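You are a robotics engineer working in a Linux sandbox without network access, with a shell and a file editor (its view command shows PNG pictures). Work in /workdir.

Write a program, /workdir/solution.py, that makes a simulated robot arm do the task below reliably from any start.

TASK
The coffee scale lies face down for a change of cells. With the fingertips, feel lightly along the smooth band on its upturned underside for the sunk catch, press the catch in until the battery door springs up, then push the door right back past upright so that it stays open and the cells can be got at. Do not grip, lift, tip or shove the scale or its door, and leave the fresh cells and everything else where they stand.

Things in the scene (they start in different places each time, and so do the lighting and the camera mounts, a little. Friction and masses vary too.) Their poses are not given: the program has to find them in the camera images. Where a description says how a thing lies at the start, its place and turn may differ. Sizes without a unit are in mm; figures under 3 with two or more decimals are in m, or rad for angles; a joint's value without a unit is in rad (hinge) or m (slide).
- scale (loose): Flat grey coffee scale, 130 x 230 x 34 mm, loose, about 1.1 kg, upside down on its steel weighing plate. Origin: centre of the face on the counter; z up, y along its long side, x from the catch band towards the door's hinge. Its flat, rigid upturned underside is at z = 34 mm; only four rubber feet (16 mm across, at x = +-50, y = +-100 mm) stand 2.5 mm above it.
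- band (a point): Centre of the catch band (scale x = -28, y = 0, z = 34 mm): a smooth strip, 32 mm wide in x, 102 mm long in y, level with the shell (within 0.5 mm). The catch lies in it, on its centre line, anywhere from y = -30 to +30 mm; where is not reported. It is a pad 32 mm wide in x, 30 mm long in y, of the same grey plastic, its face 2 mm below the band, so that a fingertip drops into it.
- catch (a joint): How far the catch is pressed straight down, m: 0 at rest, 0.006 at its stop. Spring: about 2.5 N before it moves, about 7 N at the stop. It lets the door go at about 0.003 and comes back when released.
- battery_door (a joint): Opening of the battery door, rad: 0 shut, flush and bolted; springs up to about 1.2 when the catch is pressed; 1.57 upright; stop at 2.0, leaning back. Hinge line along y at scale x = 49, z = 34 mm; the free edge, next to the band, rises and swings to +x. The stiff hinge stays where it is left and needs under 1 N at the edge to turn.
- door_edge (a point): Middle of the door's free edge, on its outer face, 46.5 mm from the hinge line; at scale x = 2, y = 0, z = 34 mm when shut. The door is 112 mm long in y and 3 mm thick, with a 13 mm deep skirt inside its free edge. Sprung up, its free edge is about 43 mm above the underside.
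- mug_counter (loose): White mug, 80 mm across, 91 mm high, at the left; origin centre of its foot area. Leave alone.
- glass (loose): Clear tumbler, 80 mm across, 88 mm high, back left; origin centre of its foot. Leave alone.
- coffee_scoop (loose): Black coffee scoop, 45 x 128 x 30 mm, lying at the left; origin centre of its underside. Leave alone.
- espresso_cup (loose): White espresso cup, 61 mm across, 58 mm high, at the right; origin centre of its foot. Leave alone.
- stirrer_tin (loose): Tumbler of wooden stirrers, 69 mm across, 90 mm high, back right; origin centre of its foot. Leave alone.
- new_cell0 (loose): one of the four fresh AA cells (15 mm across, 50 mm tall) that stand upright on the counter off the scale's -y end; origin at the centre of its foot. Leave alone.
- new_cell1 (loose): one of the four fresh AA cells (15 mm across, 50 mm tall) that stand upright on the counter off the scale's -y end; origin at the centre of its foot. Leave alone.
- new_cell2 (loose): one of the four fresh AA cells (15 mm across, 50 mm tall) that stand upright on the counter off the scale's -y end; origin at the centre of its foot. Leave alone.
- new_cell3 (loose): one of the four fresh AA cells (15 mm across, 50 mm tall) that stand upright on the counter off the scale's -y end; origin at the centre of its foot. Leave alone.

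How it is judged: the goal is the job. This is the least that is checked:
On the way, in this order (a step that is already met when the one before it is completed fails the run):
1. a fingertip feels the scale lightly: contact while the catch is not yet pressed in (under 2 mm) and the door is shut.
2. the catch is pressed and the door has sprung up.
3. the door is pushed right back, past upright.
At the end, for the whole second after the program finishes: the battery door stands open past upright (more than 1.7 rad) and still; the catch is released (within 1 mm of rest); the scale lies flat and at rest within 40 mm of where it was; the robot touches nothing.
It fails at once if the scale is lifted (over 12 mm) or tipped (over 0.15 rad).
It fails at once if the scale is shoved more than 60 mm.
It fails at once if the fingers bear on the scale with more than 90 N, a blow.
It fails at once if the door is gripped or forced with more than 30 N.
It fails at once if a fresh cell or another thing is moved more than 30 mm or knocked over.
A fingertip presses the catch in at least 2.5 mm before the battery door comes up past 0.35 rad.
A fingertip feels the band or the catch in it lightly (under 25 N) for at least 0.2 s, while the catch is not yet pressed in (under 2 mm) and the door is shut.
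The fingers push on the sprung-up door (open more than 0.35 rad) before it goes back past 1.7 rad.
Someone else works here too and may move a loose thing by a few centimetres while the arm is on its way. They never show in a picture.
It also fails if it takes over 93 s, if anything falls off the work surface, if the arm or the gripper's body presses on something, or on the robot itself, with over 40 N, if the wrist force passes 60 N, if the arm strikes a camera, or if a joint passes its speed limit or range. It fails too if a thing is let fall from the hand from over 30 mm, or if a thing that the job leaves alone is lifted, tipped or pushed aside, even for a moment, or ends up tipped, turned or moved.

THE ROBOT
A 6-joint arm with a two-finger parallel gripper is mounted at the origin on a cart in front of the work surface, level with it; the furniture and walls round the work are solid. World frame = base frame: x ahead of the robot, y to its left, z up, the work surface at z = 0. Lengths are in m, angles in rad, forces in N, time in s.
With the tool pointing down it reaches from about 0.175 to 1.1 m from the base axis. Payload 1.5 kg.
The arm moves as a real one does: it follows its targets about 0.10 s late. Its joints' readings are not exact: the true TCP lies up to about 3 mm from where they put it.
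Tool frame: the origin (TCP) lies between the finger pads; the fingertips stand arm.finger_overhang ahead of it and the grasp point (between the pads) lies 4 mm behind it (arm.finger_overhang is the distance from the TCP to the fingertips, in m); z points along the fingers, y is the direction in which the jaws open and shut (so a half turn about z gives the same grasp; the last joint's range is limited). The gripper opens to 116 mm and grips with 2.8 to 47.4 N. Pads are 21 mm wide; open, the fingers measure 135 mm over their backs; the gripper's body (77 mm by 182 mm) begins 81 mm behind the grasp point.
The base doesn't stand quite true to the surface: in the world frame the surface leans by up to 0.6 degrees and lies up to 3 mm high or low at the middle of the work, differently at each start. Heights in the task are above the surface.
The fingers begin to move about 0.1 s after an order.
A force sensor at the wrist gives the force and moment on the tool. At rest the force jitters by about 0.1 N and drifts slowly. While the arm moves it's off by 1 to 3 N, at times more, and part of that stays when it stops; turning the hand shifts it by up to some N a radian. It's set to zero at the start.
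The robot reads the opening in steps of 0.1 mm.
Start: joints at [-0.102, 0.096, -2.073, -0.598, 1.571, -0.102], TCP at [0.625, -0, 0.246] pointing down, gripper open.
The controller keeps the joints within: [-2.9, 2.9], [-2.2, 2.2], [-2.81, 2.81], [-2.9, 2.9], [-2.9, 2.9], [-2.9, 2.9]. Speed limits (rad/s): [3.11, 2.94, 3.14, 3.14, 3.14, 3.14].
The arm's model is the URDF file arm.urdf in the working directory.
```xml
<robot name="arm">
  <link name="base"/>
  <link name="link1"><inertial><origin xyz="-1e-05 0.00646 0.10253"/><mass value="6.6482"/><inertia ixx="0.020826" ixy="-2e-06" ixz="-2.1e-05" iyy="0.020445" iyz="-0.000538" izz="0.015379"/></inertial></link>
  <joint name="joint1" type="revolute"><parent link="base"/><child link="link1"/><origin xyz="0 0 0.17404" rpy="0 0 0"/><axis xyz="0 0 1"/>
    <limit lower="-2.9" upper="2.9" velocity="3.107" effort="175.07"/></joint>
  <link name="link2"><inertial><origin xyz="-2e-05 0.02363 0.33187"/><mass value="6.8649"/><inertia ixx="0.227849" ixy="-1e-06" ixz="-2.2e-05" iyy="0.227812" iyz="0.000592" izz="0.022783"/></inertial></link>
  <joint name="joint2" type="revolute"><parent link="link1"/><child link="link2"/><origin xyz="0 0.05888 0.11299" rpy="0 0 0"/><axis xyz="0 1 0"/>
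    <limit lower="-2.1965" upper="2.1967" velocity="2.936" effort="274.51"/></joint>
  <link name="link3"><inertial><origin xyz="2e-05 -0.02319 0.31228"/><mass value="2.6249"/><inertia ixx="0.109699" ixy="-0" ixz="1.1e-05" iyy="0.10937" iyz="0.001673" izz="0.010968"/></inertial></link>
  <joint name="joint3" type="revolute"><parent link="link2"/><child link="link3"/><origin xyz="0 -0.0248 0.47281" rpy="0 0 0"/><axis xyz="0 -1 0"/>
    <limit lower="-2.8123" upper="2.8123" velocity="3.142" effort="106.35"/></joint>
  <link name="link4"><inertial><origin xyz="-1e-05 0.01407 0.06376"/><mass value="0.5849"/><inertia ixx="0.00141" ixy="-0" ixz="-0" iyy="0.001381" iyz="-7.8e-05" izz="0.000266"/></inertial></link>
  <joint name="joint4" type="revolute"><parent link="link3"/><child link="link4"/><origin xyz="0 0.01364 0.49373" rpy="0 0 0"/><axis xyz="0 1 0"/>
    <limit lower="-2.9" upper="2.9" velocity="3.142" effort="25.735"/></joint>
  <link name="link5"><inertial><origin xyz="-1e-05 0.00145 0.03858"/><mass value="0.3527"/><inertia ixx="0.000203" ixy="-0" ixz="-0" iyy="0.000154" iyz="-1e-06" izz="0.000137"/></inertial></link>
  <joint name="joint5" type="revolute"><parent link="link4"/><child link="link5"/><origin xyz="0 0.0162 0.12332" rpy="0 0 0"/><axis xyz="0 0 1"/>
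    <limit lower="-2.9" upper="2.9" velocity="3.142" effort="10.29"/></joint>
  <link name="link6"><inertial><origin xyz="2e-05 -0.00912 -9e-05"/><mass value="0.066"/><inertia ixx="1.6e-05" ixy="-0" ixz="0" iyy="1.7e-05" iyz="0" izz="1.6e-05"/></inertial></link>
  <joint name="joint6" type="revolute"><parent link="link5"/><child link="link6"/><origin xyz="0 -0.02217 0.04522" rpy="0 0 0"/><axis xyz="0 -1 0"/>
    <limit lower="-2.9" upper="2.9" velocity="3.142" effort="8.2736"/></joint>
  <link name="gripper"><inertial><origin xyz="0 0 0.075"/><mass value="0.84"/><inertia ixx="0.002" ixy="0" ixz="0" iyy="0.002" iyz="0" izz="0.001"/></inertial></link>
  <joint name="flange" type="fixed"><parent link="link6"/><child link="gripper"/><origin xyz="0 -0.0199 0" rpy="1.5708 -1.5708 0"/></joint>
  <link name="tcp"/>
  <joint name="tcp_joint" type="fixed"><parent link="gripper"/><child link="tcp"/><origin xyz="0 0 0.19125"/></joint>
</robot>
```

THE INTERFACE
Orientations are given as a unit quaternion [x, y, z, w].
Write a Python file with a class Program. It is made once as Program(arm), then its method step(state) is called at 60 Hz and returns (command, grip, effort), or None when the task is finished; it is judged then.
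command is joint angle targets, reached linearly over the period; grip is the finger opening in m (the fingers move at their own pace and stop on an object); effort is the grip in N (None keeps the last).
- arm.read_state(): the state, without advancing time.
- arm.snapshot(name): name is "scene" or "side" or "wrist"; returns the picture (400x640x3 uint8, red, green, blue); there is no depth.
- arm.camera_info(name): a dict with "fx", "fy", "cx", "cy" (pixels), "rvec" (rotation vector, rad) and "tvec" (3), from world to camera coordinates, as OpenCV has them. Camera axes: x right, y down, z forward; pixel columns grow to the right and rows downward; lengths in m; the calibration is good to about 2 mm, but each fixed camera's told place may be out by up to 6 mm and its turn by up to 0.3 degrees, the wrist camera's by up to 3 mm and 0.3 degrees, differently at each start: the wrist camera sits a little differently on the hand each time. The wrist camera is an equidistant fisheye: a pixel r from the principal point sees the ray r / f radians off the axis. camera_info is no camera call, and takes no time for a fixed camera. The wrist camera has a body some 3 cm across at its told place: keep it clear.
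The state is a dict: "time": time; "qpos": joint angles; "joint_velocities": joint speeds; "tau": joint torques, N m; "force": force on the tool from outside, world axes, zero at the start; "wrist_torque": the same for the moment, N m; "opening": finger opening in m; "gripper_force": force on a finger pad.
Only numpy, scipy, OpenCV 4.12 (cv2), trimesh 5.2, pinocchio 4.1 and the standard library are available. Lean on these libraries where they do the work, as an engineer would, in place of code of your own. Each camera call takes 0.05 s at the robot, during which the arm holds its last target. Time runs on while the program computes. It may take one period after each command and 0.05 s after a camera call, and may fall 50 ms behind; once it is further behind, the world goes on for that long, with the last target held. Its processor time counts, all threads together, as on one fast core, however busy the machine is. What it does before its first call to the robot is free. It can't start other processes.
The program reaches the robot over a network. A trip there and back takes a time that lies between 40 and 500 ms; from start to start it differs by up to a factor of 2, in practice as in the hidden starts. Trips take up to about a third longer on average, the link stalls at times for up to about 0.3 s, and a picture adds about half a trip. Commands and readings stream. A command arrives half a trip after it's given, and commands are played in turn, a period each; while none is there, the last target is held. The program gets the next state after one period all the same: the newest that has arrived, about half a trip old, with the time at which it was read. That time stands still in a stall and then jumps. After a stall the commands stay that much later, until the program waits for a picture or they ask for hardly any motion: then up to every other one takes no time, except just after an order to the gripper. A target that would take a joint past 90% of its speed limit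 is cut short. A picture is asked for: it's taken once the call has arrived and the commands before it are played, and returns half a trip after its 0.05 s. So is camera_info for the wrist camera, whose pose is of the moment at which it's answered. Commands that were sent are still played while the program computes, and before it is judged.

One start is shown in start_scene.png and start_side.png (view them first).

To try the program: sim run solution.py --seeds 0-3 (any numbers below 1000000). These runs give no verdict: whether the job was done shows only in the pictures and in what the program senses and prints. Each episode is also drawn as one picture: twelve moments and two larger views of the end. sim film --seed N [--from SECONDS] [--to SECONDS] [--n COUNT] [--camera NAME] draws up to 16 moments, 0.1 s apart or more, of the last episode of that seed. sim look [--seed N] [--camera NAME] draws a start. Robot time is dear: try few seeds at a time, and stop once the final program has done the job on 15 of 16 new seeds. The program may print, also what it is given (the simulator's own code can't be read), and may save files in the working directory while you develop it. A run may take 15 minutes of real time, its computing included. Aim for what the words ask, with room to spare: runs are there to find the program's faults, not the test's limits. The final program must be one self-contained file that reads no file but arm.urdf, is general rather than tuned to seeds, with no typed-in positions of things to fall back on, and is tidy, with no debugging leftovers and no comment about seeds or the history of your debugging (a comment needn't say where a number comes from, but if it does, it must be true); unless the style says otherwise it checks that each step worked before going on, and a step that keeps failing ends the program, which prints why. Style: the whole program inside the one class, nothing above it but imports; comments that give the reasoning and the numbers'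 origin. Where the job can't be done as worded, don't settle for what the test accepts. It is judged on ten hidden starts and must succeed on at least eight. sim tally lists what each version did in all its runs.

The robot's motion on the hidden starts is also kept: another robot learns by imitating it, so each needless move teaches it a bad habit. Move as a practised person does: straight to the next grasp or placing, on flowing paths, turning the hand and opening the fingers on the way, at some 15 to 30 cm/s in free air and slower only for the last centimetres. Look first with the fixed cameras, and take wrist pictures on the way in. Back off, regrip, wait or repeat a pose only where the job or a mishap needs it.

View /workdir/start_scene.png

View /workdir/start_side.png

```bash
cd /workdir; ls -la; cat arm.urdf | head -50; sim --help; sim run --help; sim look --help; nproc
```

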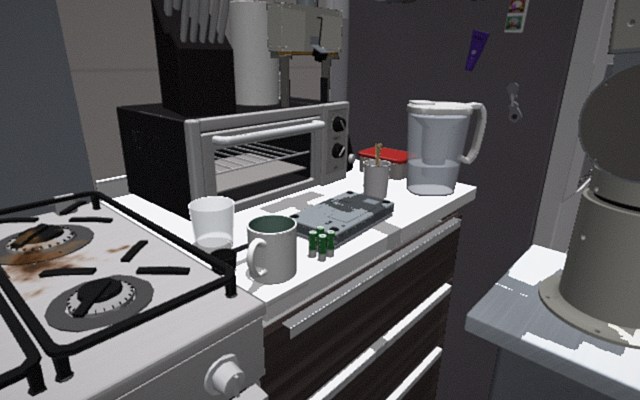

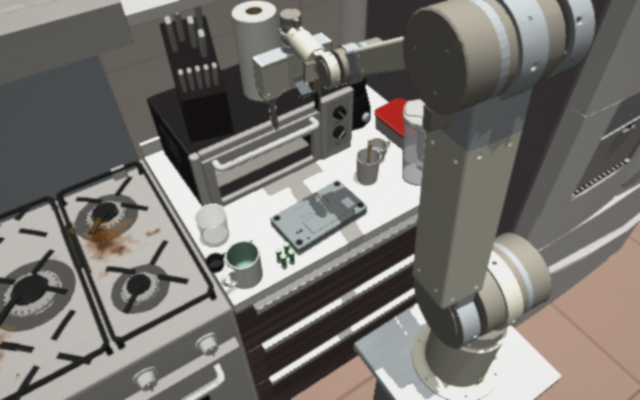

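```text
total 792
drwxr-xr-x  3 agent agent   4096 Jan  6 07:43 .
drwxr-xr-x 23 root  root    4096 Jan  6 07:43 ..
-rw-r--r--  1 agent agent   3054 Jan  1  1970 arm.urdf
drwxr-xr-x  2 agent agent   4096 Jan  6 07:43 pics
-rw-r--r--  1 agent agent 448743 Jan  1  1970 start_scene.png
-rw-r--r--  1 agent agent 342985 Jan  1  1970 start_side.png
<robot name="arm">
  <link name="base"/>
  <link name="link1"><inertial><origin xyz="-1e-05 0.00646 0.10253"/><mass value="6.6482"/><inertia ixx="0.020826" ixy="-2e-06" ixz="-2.1e-05" iyy="0.020445" iyz="-0.000538" izz="0.015379"/></inertial></link>
  <joint name="joint1" type="revolute"><parent link="base"/><child link="link1"/><origin xyz="0 0 0.17404" rpy="0 0 0"/><axis xyz="0 0 1"/>
    <limit lower="-2.9" upper="2.9" velocity="3.107" effort="175.07"/></joint>
  <link name="link2"><inertial><origin xyz="-2e-05 0.02363 0.33187"/><mass value="6.8649"/><inertia ixx="0.227849" ixy="-1e-06" ixz="-2.2e-05" iyy="0.227812" iyz="0.000592" izz="0.022783"/></inertial></link>
  <joint name="joint2" type="revolute"><parent link="link1"/><child link="link2"/><origin xyz="0 0.05888 0.11299" rpy="0 0 0"/><axis xyz="0 1 0"/>
    <limit lower="-2.1965" upper="2.1967" velocity="2.936" effort="274.51"/></joint>
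  <link name="link3"><inertial><origin xyz="2e-05 -0.02319 0.31228"/><mass value="2.6249"/><inertia ixx="0.109699" ixy="-0" ixz="1.1e-05" iyy="0.10937" iyz="0.001673" izz="0.010968"/></inertial></link>
  <joint name="joint3" type="revolute"><parent link="link2"/><child link="link3"/><origin xyz="0 -0.0248 0.47281" rpy="0 0 0"/><axis xyz="0 -1 0"/>
    <limit lower="-2.8123" upper="2.8123" velocity="3.142" effort="106.35"/></joint>
  <link name="link4"><inertial><origin xyz="-1e-05 0.01407 0.06376"/><mass value="0.5849"/><inertia ixx="0.00141" ixy="-0" ixz="-0" iyy="0.001381" iyz="-7.8e-05" izz="0.000266"/></inertial></link>
  <joint name="joint4" type="revolute"><parent link="link3"/><child link="link4"/><origin xyz="0 0.01364 0.49373" rpy="0 0 0"/><axis xyz="0 1 0"/>
    <limit lower="-2.9" upper="2.9" velocity="3.142" effort="25.735"/></joint>
  <link name="link5"><inertial><origin xyz="-1e-05 0.00145 0.03858"/><mass value="0.3527"/><inertia ixx="0.000203" ixy="-0" ixz="-0" iyy="0.000154" iyz="-1e-06" izz="0.000137"/></inertial></link>
  <joint name="joint5" type="revolute"><parent link="link4"/><child link="link5"/><origin xyz="0 0.0162 0.12332" rpy="0 0 0"/><axis xyz="0 0 1"/>
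    <limit lower="-2.9" upper="2.9" velocity="3.142" effort="10.29"/></joint>
  <link name="link6"><inertial><origin xyz="2e-05 -0.00912 -9e-05"/><mass value="0.066"/><inertia ixx="1.6e-05" ixy="-0" ixz="0" iyy="1.7e-05" iyz="0" izz="1.6e-05"/></inertial></link>
  <joint name="joint6" type="revolute"><parent link="link5"/><child link="link6"/><origin xyz="0 -0.02217 0.04522" rpy="0 0 0"/><axis xyz="0 -1 0"/>
    <limit lower="-2.9" upper="2.9" velocity="3.142" effort="8.2736"/></joint>
  <link name="gripper"><inertial><origin xyz="0 0 0.075"/><mass value="0.84"/><inertia ixx="0.002" ixy="0" ixz="0" iyy="0.002" iyz="0" izz="0.001"/></inertial></link>
  <joint name="flange" type="fixed"><parent link="link6"/><child link="gripper"/><origin xyz="0 -0.0199 0" rpy="1.5708 -1.5708 0"/></joint>
  <link name="tcp"/>
  <joint name="tcp_joint" type="fixed"><parent link="gripper"/><child link="tcp"/><origin xyz="0 0 0.19125"/></joint>
</robot>usage: sim [-h] {run,look,film,tally} ...

positional arguments:
  {run,look,film,tally}

options:
  -h, --help            show this help message and exit
usage: sim run [-h] [--seeds SEEDS] [--film] program

positional arguments:
  program

options:
  -h, --help     show this help message and exit
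  --seeds SEEDS
  --film
usage: sim look [-h] [--seed SEED] [--camera CAMERA]

options:
  -h, --help       show this help message and exit
  --seed SEED
  --camera CAMERA
4
```

```bash
cd /workdir; for s in 0 1 2; do for c in scene side wrist; do sim look --seed $s --camera $c; done; done; ls pics; sim film --help; python3 -c "import cv2,pinocchio,scipy;print(cv2.__version__)"; python3 -c "import matplotlib"
```

```text
picture: /workdir/pics/look_1.png
picture: /workdir/pics/look_2.png
picture: /workdir/pics/look_3.png
picture: /workdir/pics/look_4.png
picture: /workdir/pics/look_5.png
picture: /workdir/pics/look_6.png
picture: /workdir/pics/look_7.png
picture: /workdir/pics/look_8.png
picture: /workdir/pics/look_9.png
look_1.png
look_2.png
look_3.png
look_4.png
look_5.png
look_6.png
look_7.png
look_8.png
look_9.png
usage: sim film [-h] [--seed SEED] [--from START] [--to STOP] [--n N]
                [--camera CAMERA]

options:
  -h, --help       show this help message and exit
  --seed SEED
  --from START
  --to STOP
  --n N
  --camera CAMERA
4.12.0
Traceback (most recent call last):
  File "<string>", line 1, in <module>
    import matplotlib
ModuleNotFoundError: No module named 'matplotlib'
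```

```bash
cd /workdir; python3 -c "
import cv2,numpy as np
I=[cv2.imread(f'pics/look_{i}.png') for i in range(1,10)]
print([i.shape for i in I])
cv2.imwrite('m.png',np.vstack([np.hstack(I[3*k:3*k+3]) for k in range(3)]))"
```

View /workdir/m.png

```text
[(400, 640, 3), (400, 640, 3), (400, 640, 3), (400, 640, 3), (400, 640, 3), (400, 640, 3), (400, 640, 3), (400, 640, 3), (400, 640, 3)]
```

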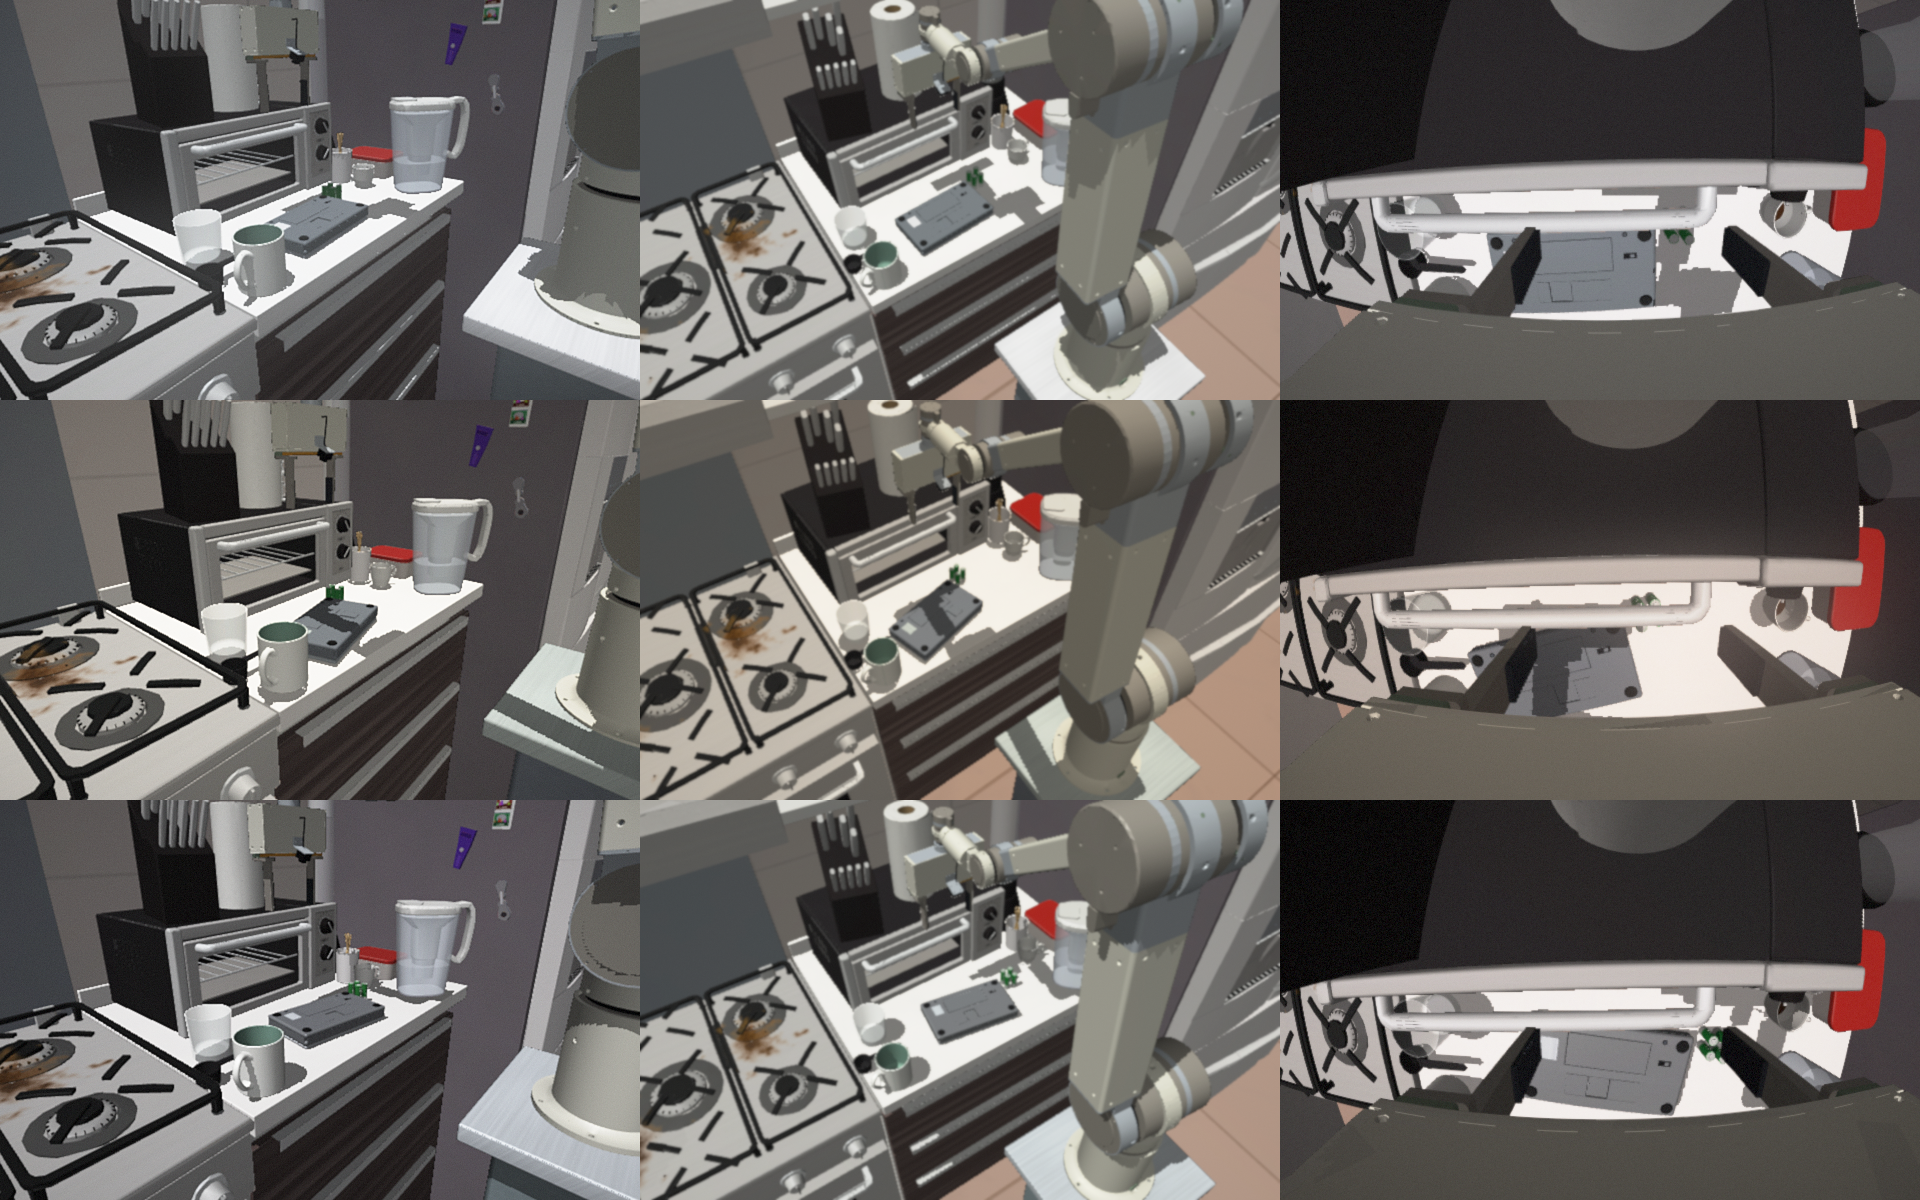

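```bash
cd /workdir; mkdir -p dev; cat > dev/probe0.py <<'E'
import numpy as np, pickle, time
class Program:
    def __init__(s, arm):
        s.arm=arm
        print([a for a in dir(arm) if not a.startswith('_')], arm.finger_overhang)
        d={}
        for n in ('scene','side','wrist'):
            t=arm.read_state()['time']
            d[n]=(arm.snapshot(n),arm.camera_info(n))
            print(n,t,arm.read_state()['time'],d[n][1])
        d['state']=arm.read_state(); print(d['state'])
        pickle.dump(d,open('/workdir/dev/p0.pkl','wb'))
    def step(s,st): return None
E
sim run dev/probe0.py --seeds 0
```

```text
seed 0: ran (2.22 s)
  peaks (forces smoothed over 0.04 s; joint_speed as a share of its limit): {'wrist_N': 0.02, 'joint_speed': 0.0}
  printed:
    ['Unreachable', 'camera_info', 'finger_overhang', 'read_state', 'snapshot'] 0.008
    scene 0.0 0.1833 {'fx': 406.5784136087661, 'fy': 406.5784136087661, 'cx': 325.8675103099861, 'cy': 197.890326204913, 'rvec': array([ 0.73606314, -2.1729336 ,  1.49744881]), 'tvec': array([0.40361032, 0.14946592, 0.60104832])}
    side 0.1833 0.45 {'fx': 502.4240474538106, 'fy': 502.4240474538106, 'cx': 318.66006695946385, 'cy': 189.46196869620834, 'rvec': array([ 1.23235095, -2.3114509 ,  0.91273561]), 'tvec': array([0.29360553, 0.35092579, 1.05921492])}
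    wrist 0.45 0.8583 {'fx': 309.70691628693146, 'fy': 309.70691628693146, 'cx': 321.2974454406292, 'cy': 200.0652956577412, 'rvec': array([-2.09938818,  2.1025701 ,  0.24287885]), 'tvec': array([0.02028038, 0.57837098, 0.56289426])}
    {'time': 0.8583, 'qpos': array([-0.10249817,  0.09601404, -2.07383126, -0.59747875,  1.57080172,
           -0.10249974]), 'joint_velocities': array([ 5.20308834e-04, -4.26931940e-06,  5.89885144e-04, -3.08221696e-04,
           -3.63821441e-04, -8.83795079e-04]), 'tau': array([-1.11562440e-01, -2.05129518e+01,  2.30611823e+01, -2.37164829e+00,
            2.19485665e-03,  4.00494098e-03]), 'force': array([-0.01258057, -0.27019985,  0.09702219]), 'wrist_torque': array([ 0.00226644,  0.00136437, -0.00236869]), 'gripper_force': 0.0, 'opening': 0.116064}
1 run
```

```bash
cd /workdir; cat > dev/g.py <<'E'
import pickle,numpy as np,cv2,pinocchio as pin
np.set_printoptions(precision=4,suppress=True)
d=pickle.load(open('dev/p0.pkl','rb'))
m=pin.buildModelFromUrdf('arm.urdf');D=m.createData()
pin.framesForwardKinematics(m,D,d['state']['qpos']);T=D.oMf[m.getFrameId('tcp')]
print(T)
for i in range(1,7): print(i,D.oMi[i].translation)
def cam(c):
    R=cv2.Rodrigues(c['rvec'])[0];return R,-R.T@c['tvec']
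for n in ('scene','side','wrist'):
    R,C=cam(d[n][1]);print(n,C,R[2])
print('in tool',T.rotation.T@(C-T.translation),T.rotation.T@R.T)
def ray(n,u,v):
    c=d[n][1];R,C=cam(c);x=np.array([(u-c['cx'])/c['fx'],(v-c['cy'])/c['fy']])
    if n=='wrist':
        r=np.linalg.norm(x);w=np.r_[x/r*np.sin(r),np.cos(r)]
    else:w=np.r_[x,1]
    w=R.T@w;return C,w/np.linalg.norm(w)
def tri(**k):
    A=np.zeros((3,3));b=np.zeros(3)
    for n,p in k.items():
        C,w=ray(n,*p);P=np.eye(3)-np.outer(w,w);A+=P;b+=P@C
    return np.linalg.solve(A,b)
print('oven top FL',tri(scene=(165,130),side=(192,155)))
print('oven top FR',tri(scene=(328,103),side=(349,86)))
print('handle L',tri(scene=(196,150),side=(212,168)))
print('handle R',tri(scene=(303,127),side=(313,122)))
print('jug top',tri(scene=(420,100),side=(420,104)))
out=[]
for n in ('scene','side','wrist'):
    im,c=d[n];R,C=cam(c)
    X,Y=np.meshgrid(np.arange(.75,.25,-.001),np.arange(.45,-.45,-.001),indexing='ij')
    P=(np.stack([X,Y,X*0+.034],-1)-C)@R.T
    if n=='wrist':
        r=np.hypot(P[...,0],P[...,1]);k=np.arctan2(r,P[...,2])/r
    else:k=1/P[...,2]
    out.append(cv2.remap(im,(P[...,0]*k*c['fx']+c['cx']).astype('f'),(P[...,1]*k*c['fy']+c['cy']).astype('f'),cv2.INTER_CUBIC))
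cv2.imwrite('m.png',np.vstack(out)[...,::-1])
E
python3 dev/g.py
```

View /workdir/m.png

```text
  R =
    0.999999  -2.2478e-06  -0.00156144
-1.98283e-06           -1  0.000169697
 -0.00156144 -0.000169694    -0.999999
  p =    0.624538 2.01088e-05    0.245685

1 [0.    0.    0.174]
2 [0.006  0.0586 0.287 ]
3 [0.0486 0.0293 0.7577]
4 [0.4556 0.0011 0.4793]
5 [0.5799 0.0046 0.4791]
6 [ 0.6249 -0.      0.4568]
scene [-0.0113  0.6456  0.3599] [ 0.5923 -0.7274 -0.3466]
side [-0.245   0.4935  1.0137] [ 0.5821 -0.3704 -0.7239]
wrist [0.6909 0.0186 0.4172] [-0.2267  0.0017 -0.974 ]
in tool [ 0.0661 -0.0186 -0.1716] [[-0.0017 -0.9743 -0.2252]
 [ 1.     -0.0014 -0.0015]
 [ 0.0012 -0.2252  0.9743]]
oven top FL [0.639  0.2763 0.2349]
oven top FR [ 0.6562 -0.1884  0.2275]
handle L [0.6098 0.2436 0.1976]
handle R [ 0.6219 -0.05    0.1909]
jug top [ 0.4553 -0.2736  0.2427]
```

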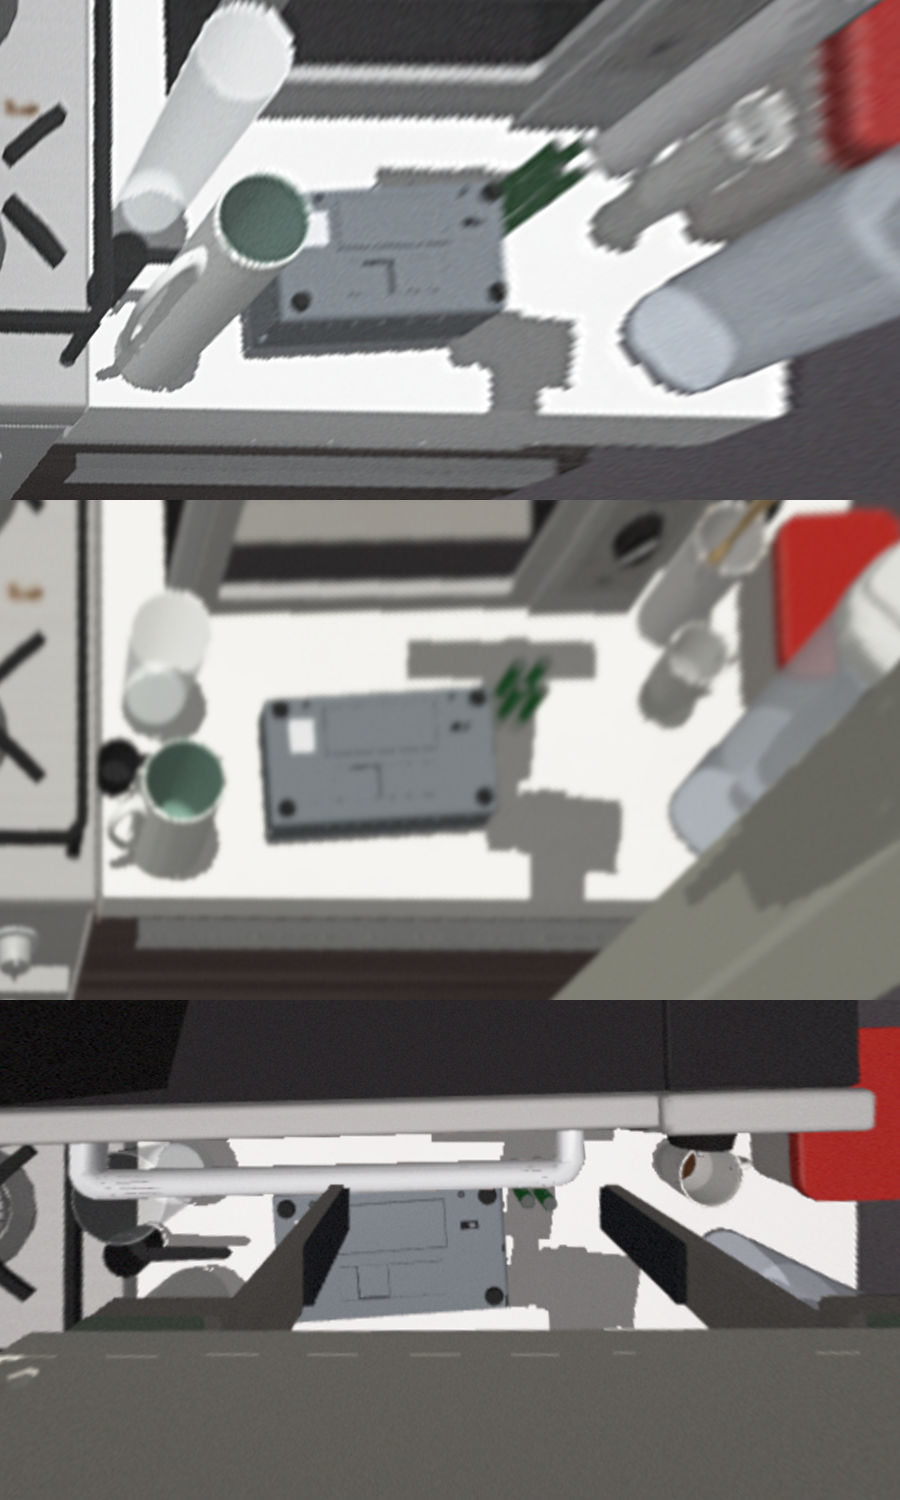

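```bash
cd /workdir; rm pics/*; for s in $(seq 3 26); do sim look --seed $s --camera side; done | awk '{print $2}' > dev/l.txt; python3 -c "
import cv2,numpy as np
I=[cv2.resize(cv2.imread(l.strip())[110:330,160:460],None,fx=1.3,fy=1.3) for l in open('dev/l.txt')]
cv2.imwrite('m.png',np.vstack([np.hstack(I[4*k:4*k+4]) for k in range(6)]))"
```

View /workdir/m.png

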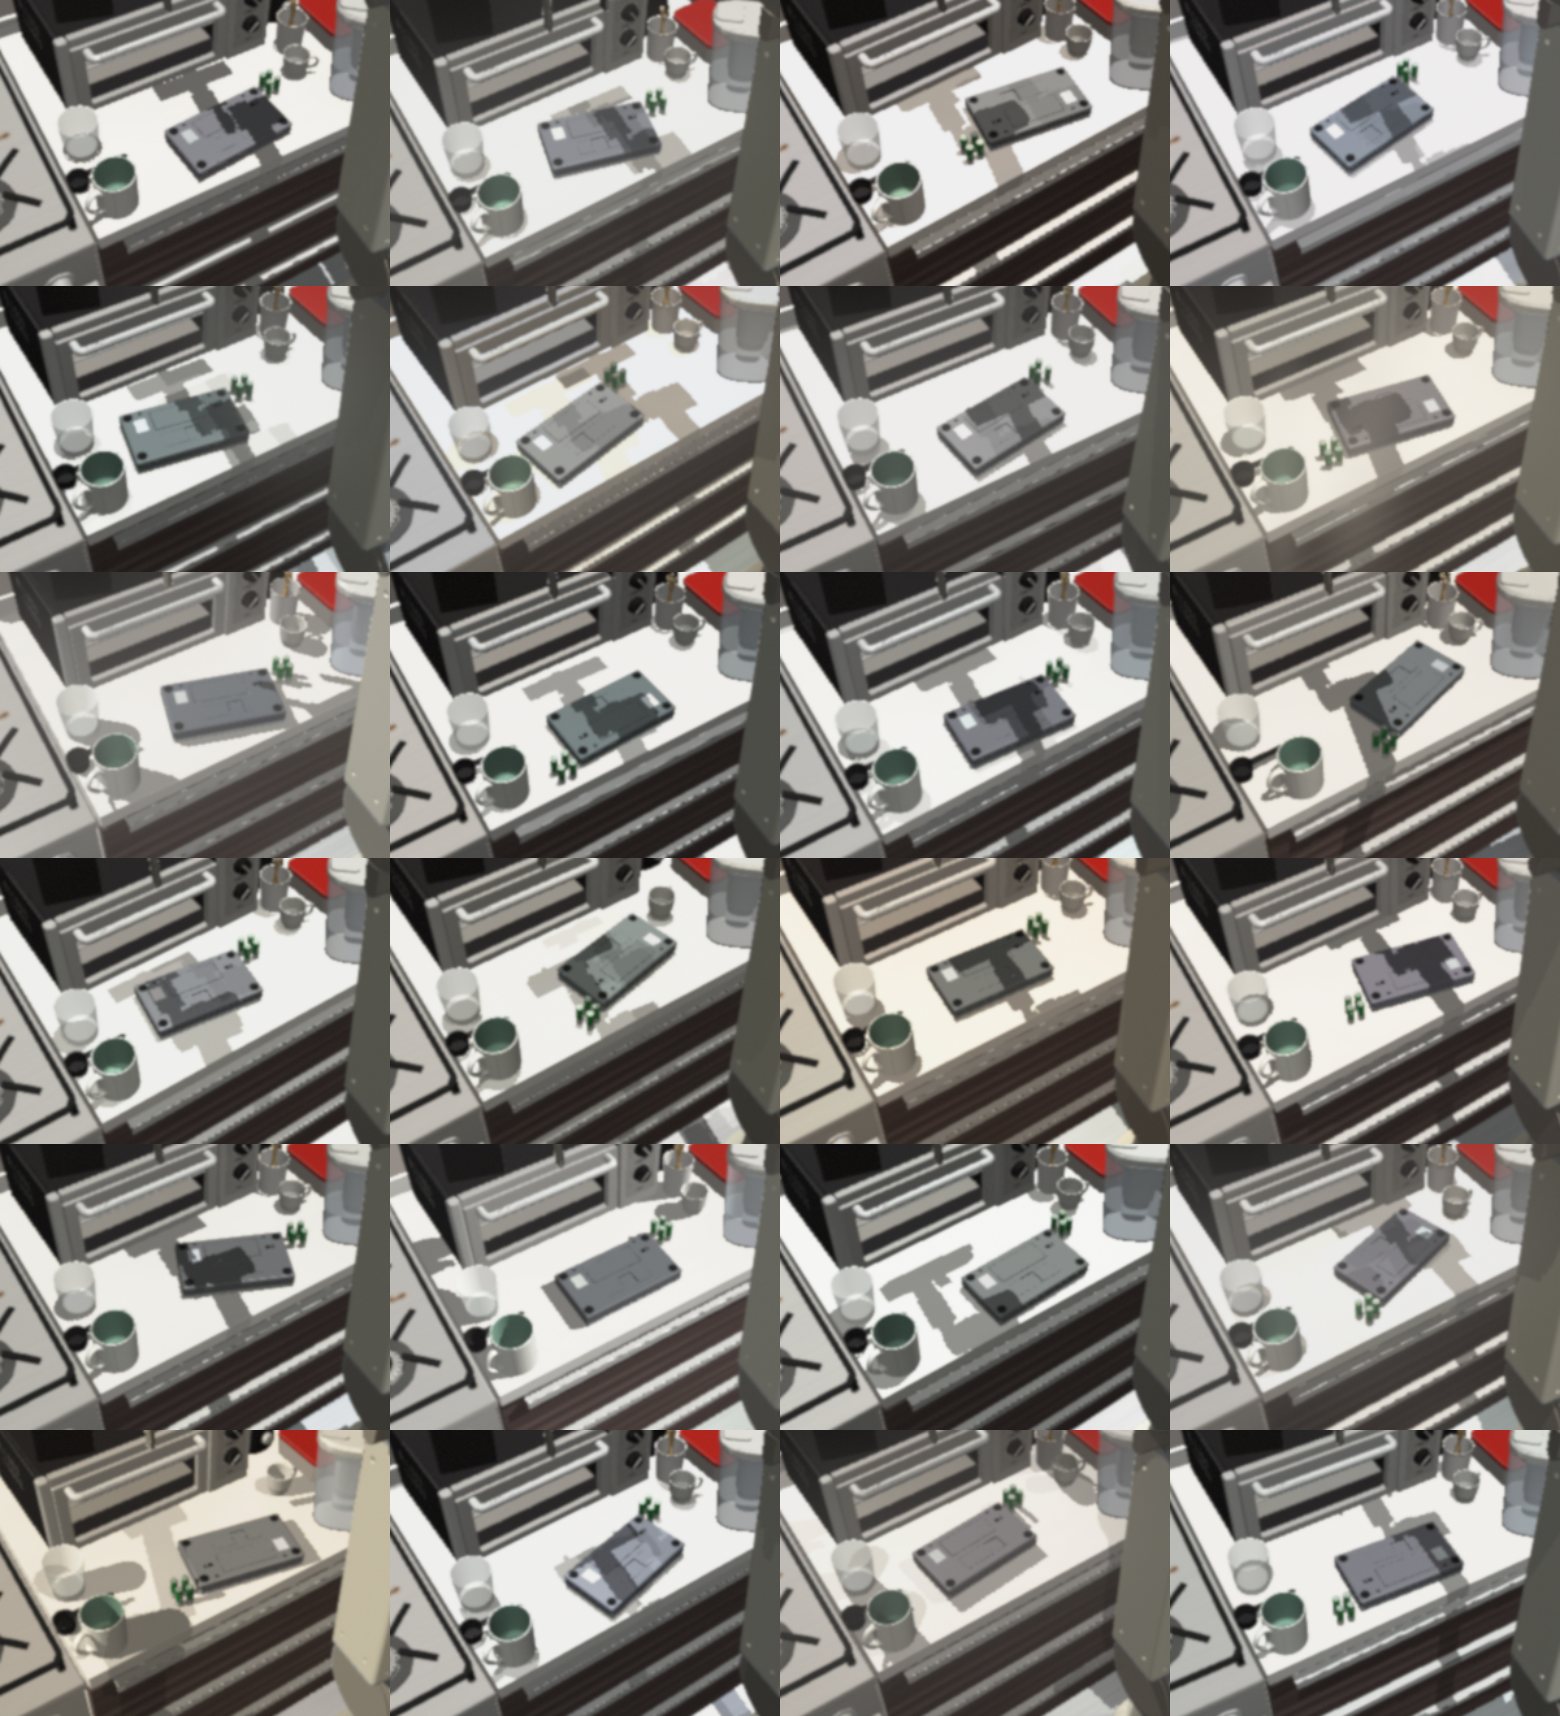

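```bash
cd /workdir; mkdir -p dev/looks; cp pics/look_* dev/looks/; cat > dev/det.py <<'E'
import pickle,numpy as np,cv2,glob,time
d=pickle.load(open('dev/p0.pkl','rb'));c=d['side'][1]
def project(c,P,fish=False):
    P=P@cv2.Rodrigues(c['rvec'])[0].T+c['tvec']
    k=1/P[...,2]
    return np.stack([P[...,0]*k*c['fx']+c['cx'],P[...,1]*k*c['fy']+c['cy']],-1).astype('f')
res=.002
X,Y=np.meshgrid(np.arange(.33,.70,res),np.arange(-.3,.35,res),indexing='ij')
uv=project(c,np.stack([X,Y,X*0+.036],-1))
out=[]
for f in sorted(glob.glob('dev/looks/*')):
    im=cv2.imread(f);t=time.time()
    top=cv2.remap(im,uv,None,cv2.INTER_LINEAR)
    L=np.log(cv2.cvtColor(top,cv2.COLOR_BGR2GRAY).astype('f')+5)
    S=cv2.GaussianBlur(L,(0,0),1.2)
    B=cv2.morphologyEx(S,cv2.MORPH_BLACKHAT,cv2.getStructuringElement(cv2.MORPH_ELLIPSE,(11,11)))
    out.append(np.hstack([top,cv2.cvtColor(np.clip(B*300,0,255).astype('u1'),cv2.COLOR_GRAY2BGR)]))
cv2.imwrite('m.png',np.vstack([np.hstack(out[3*k:3*k+3]) for k in range(8)]))
E
python3 dev/det.py
```

View /workdir/m.png

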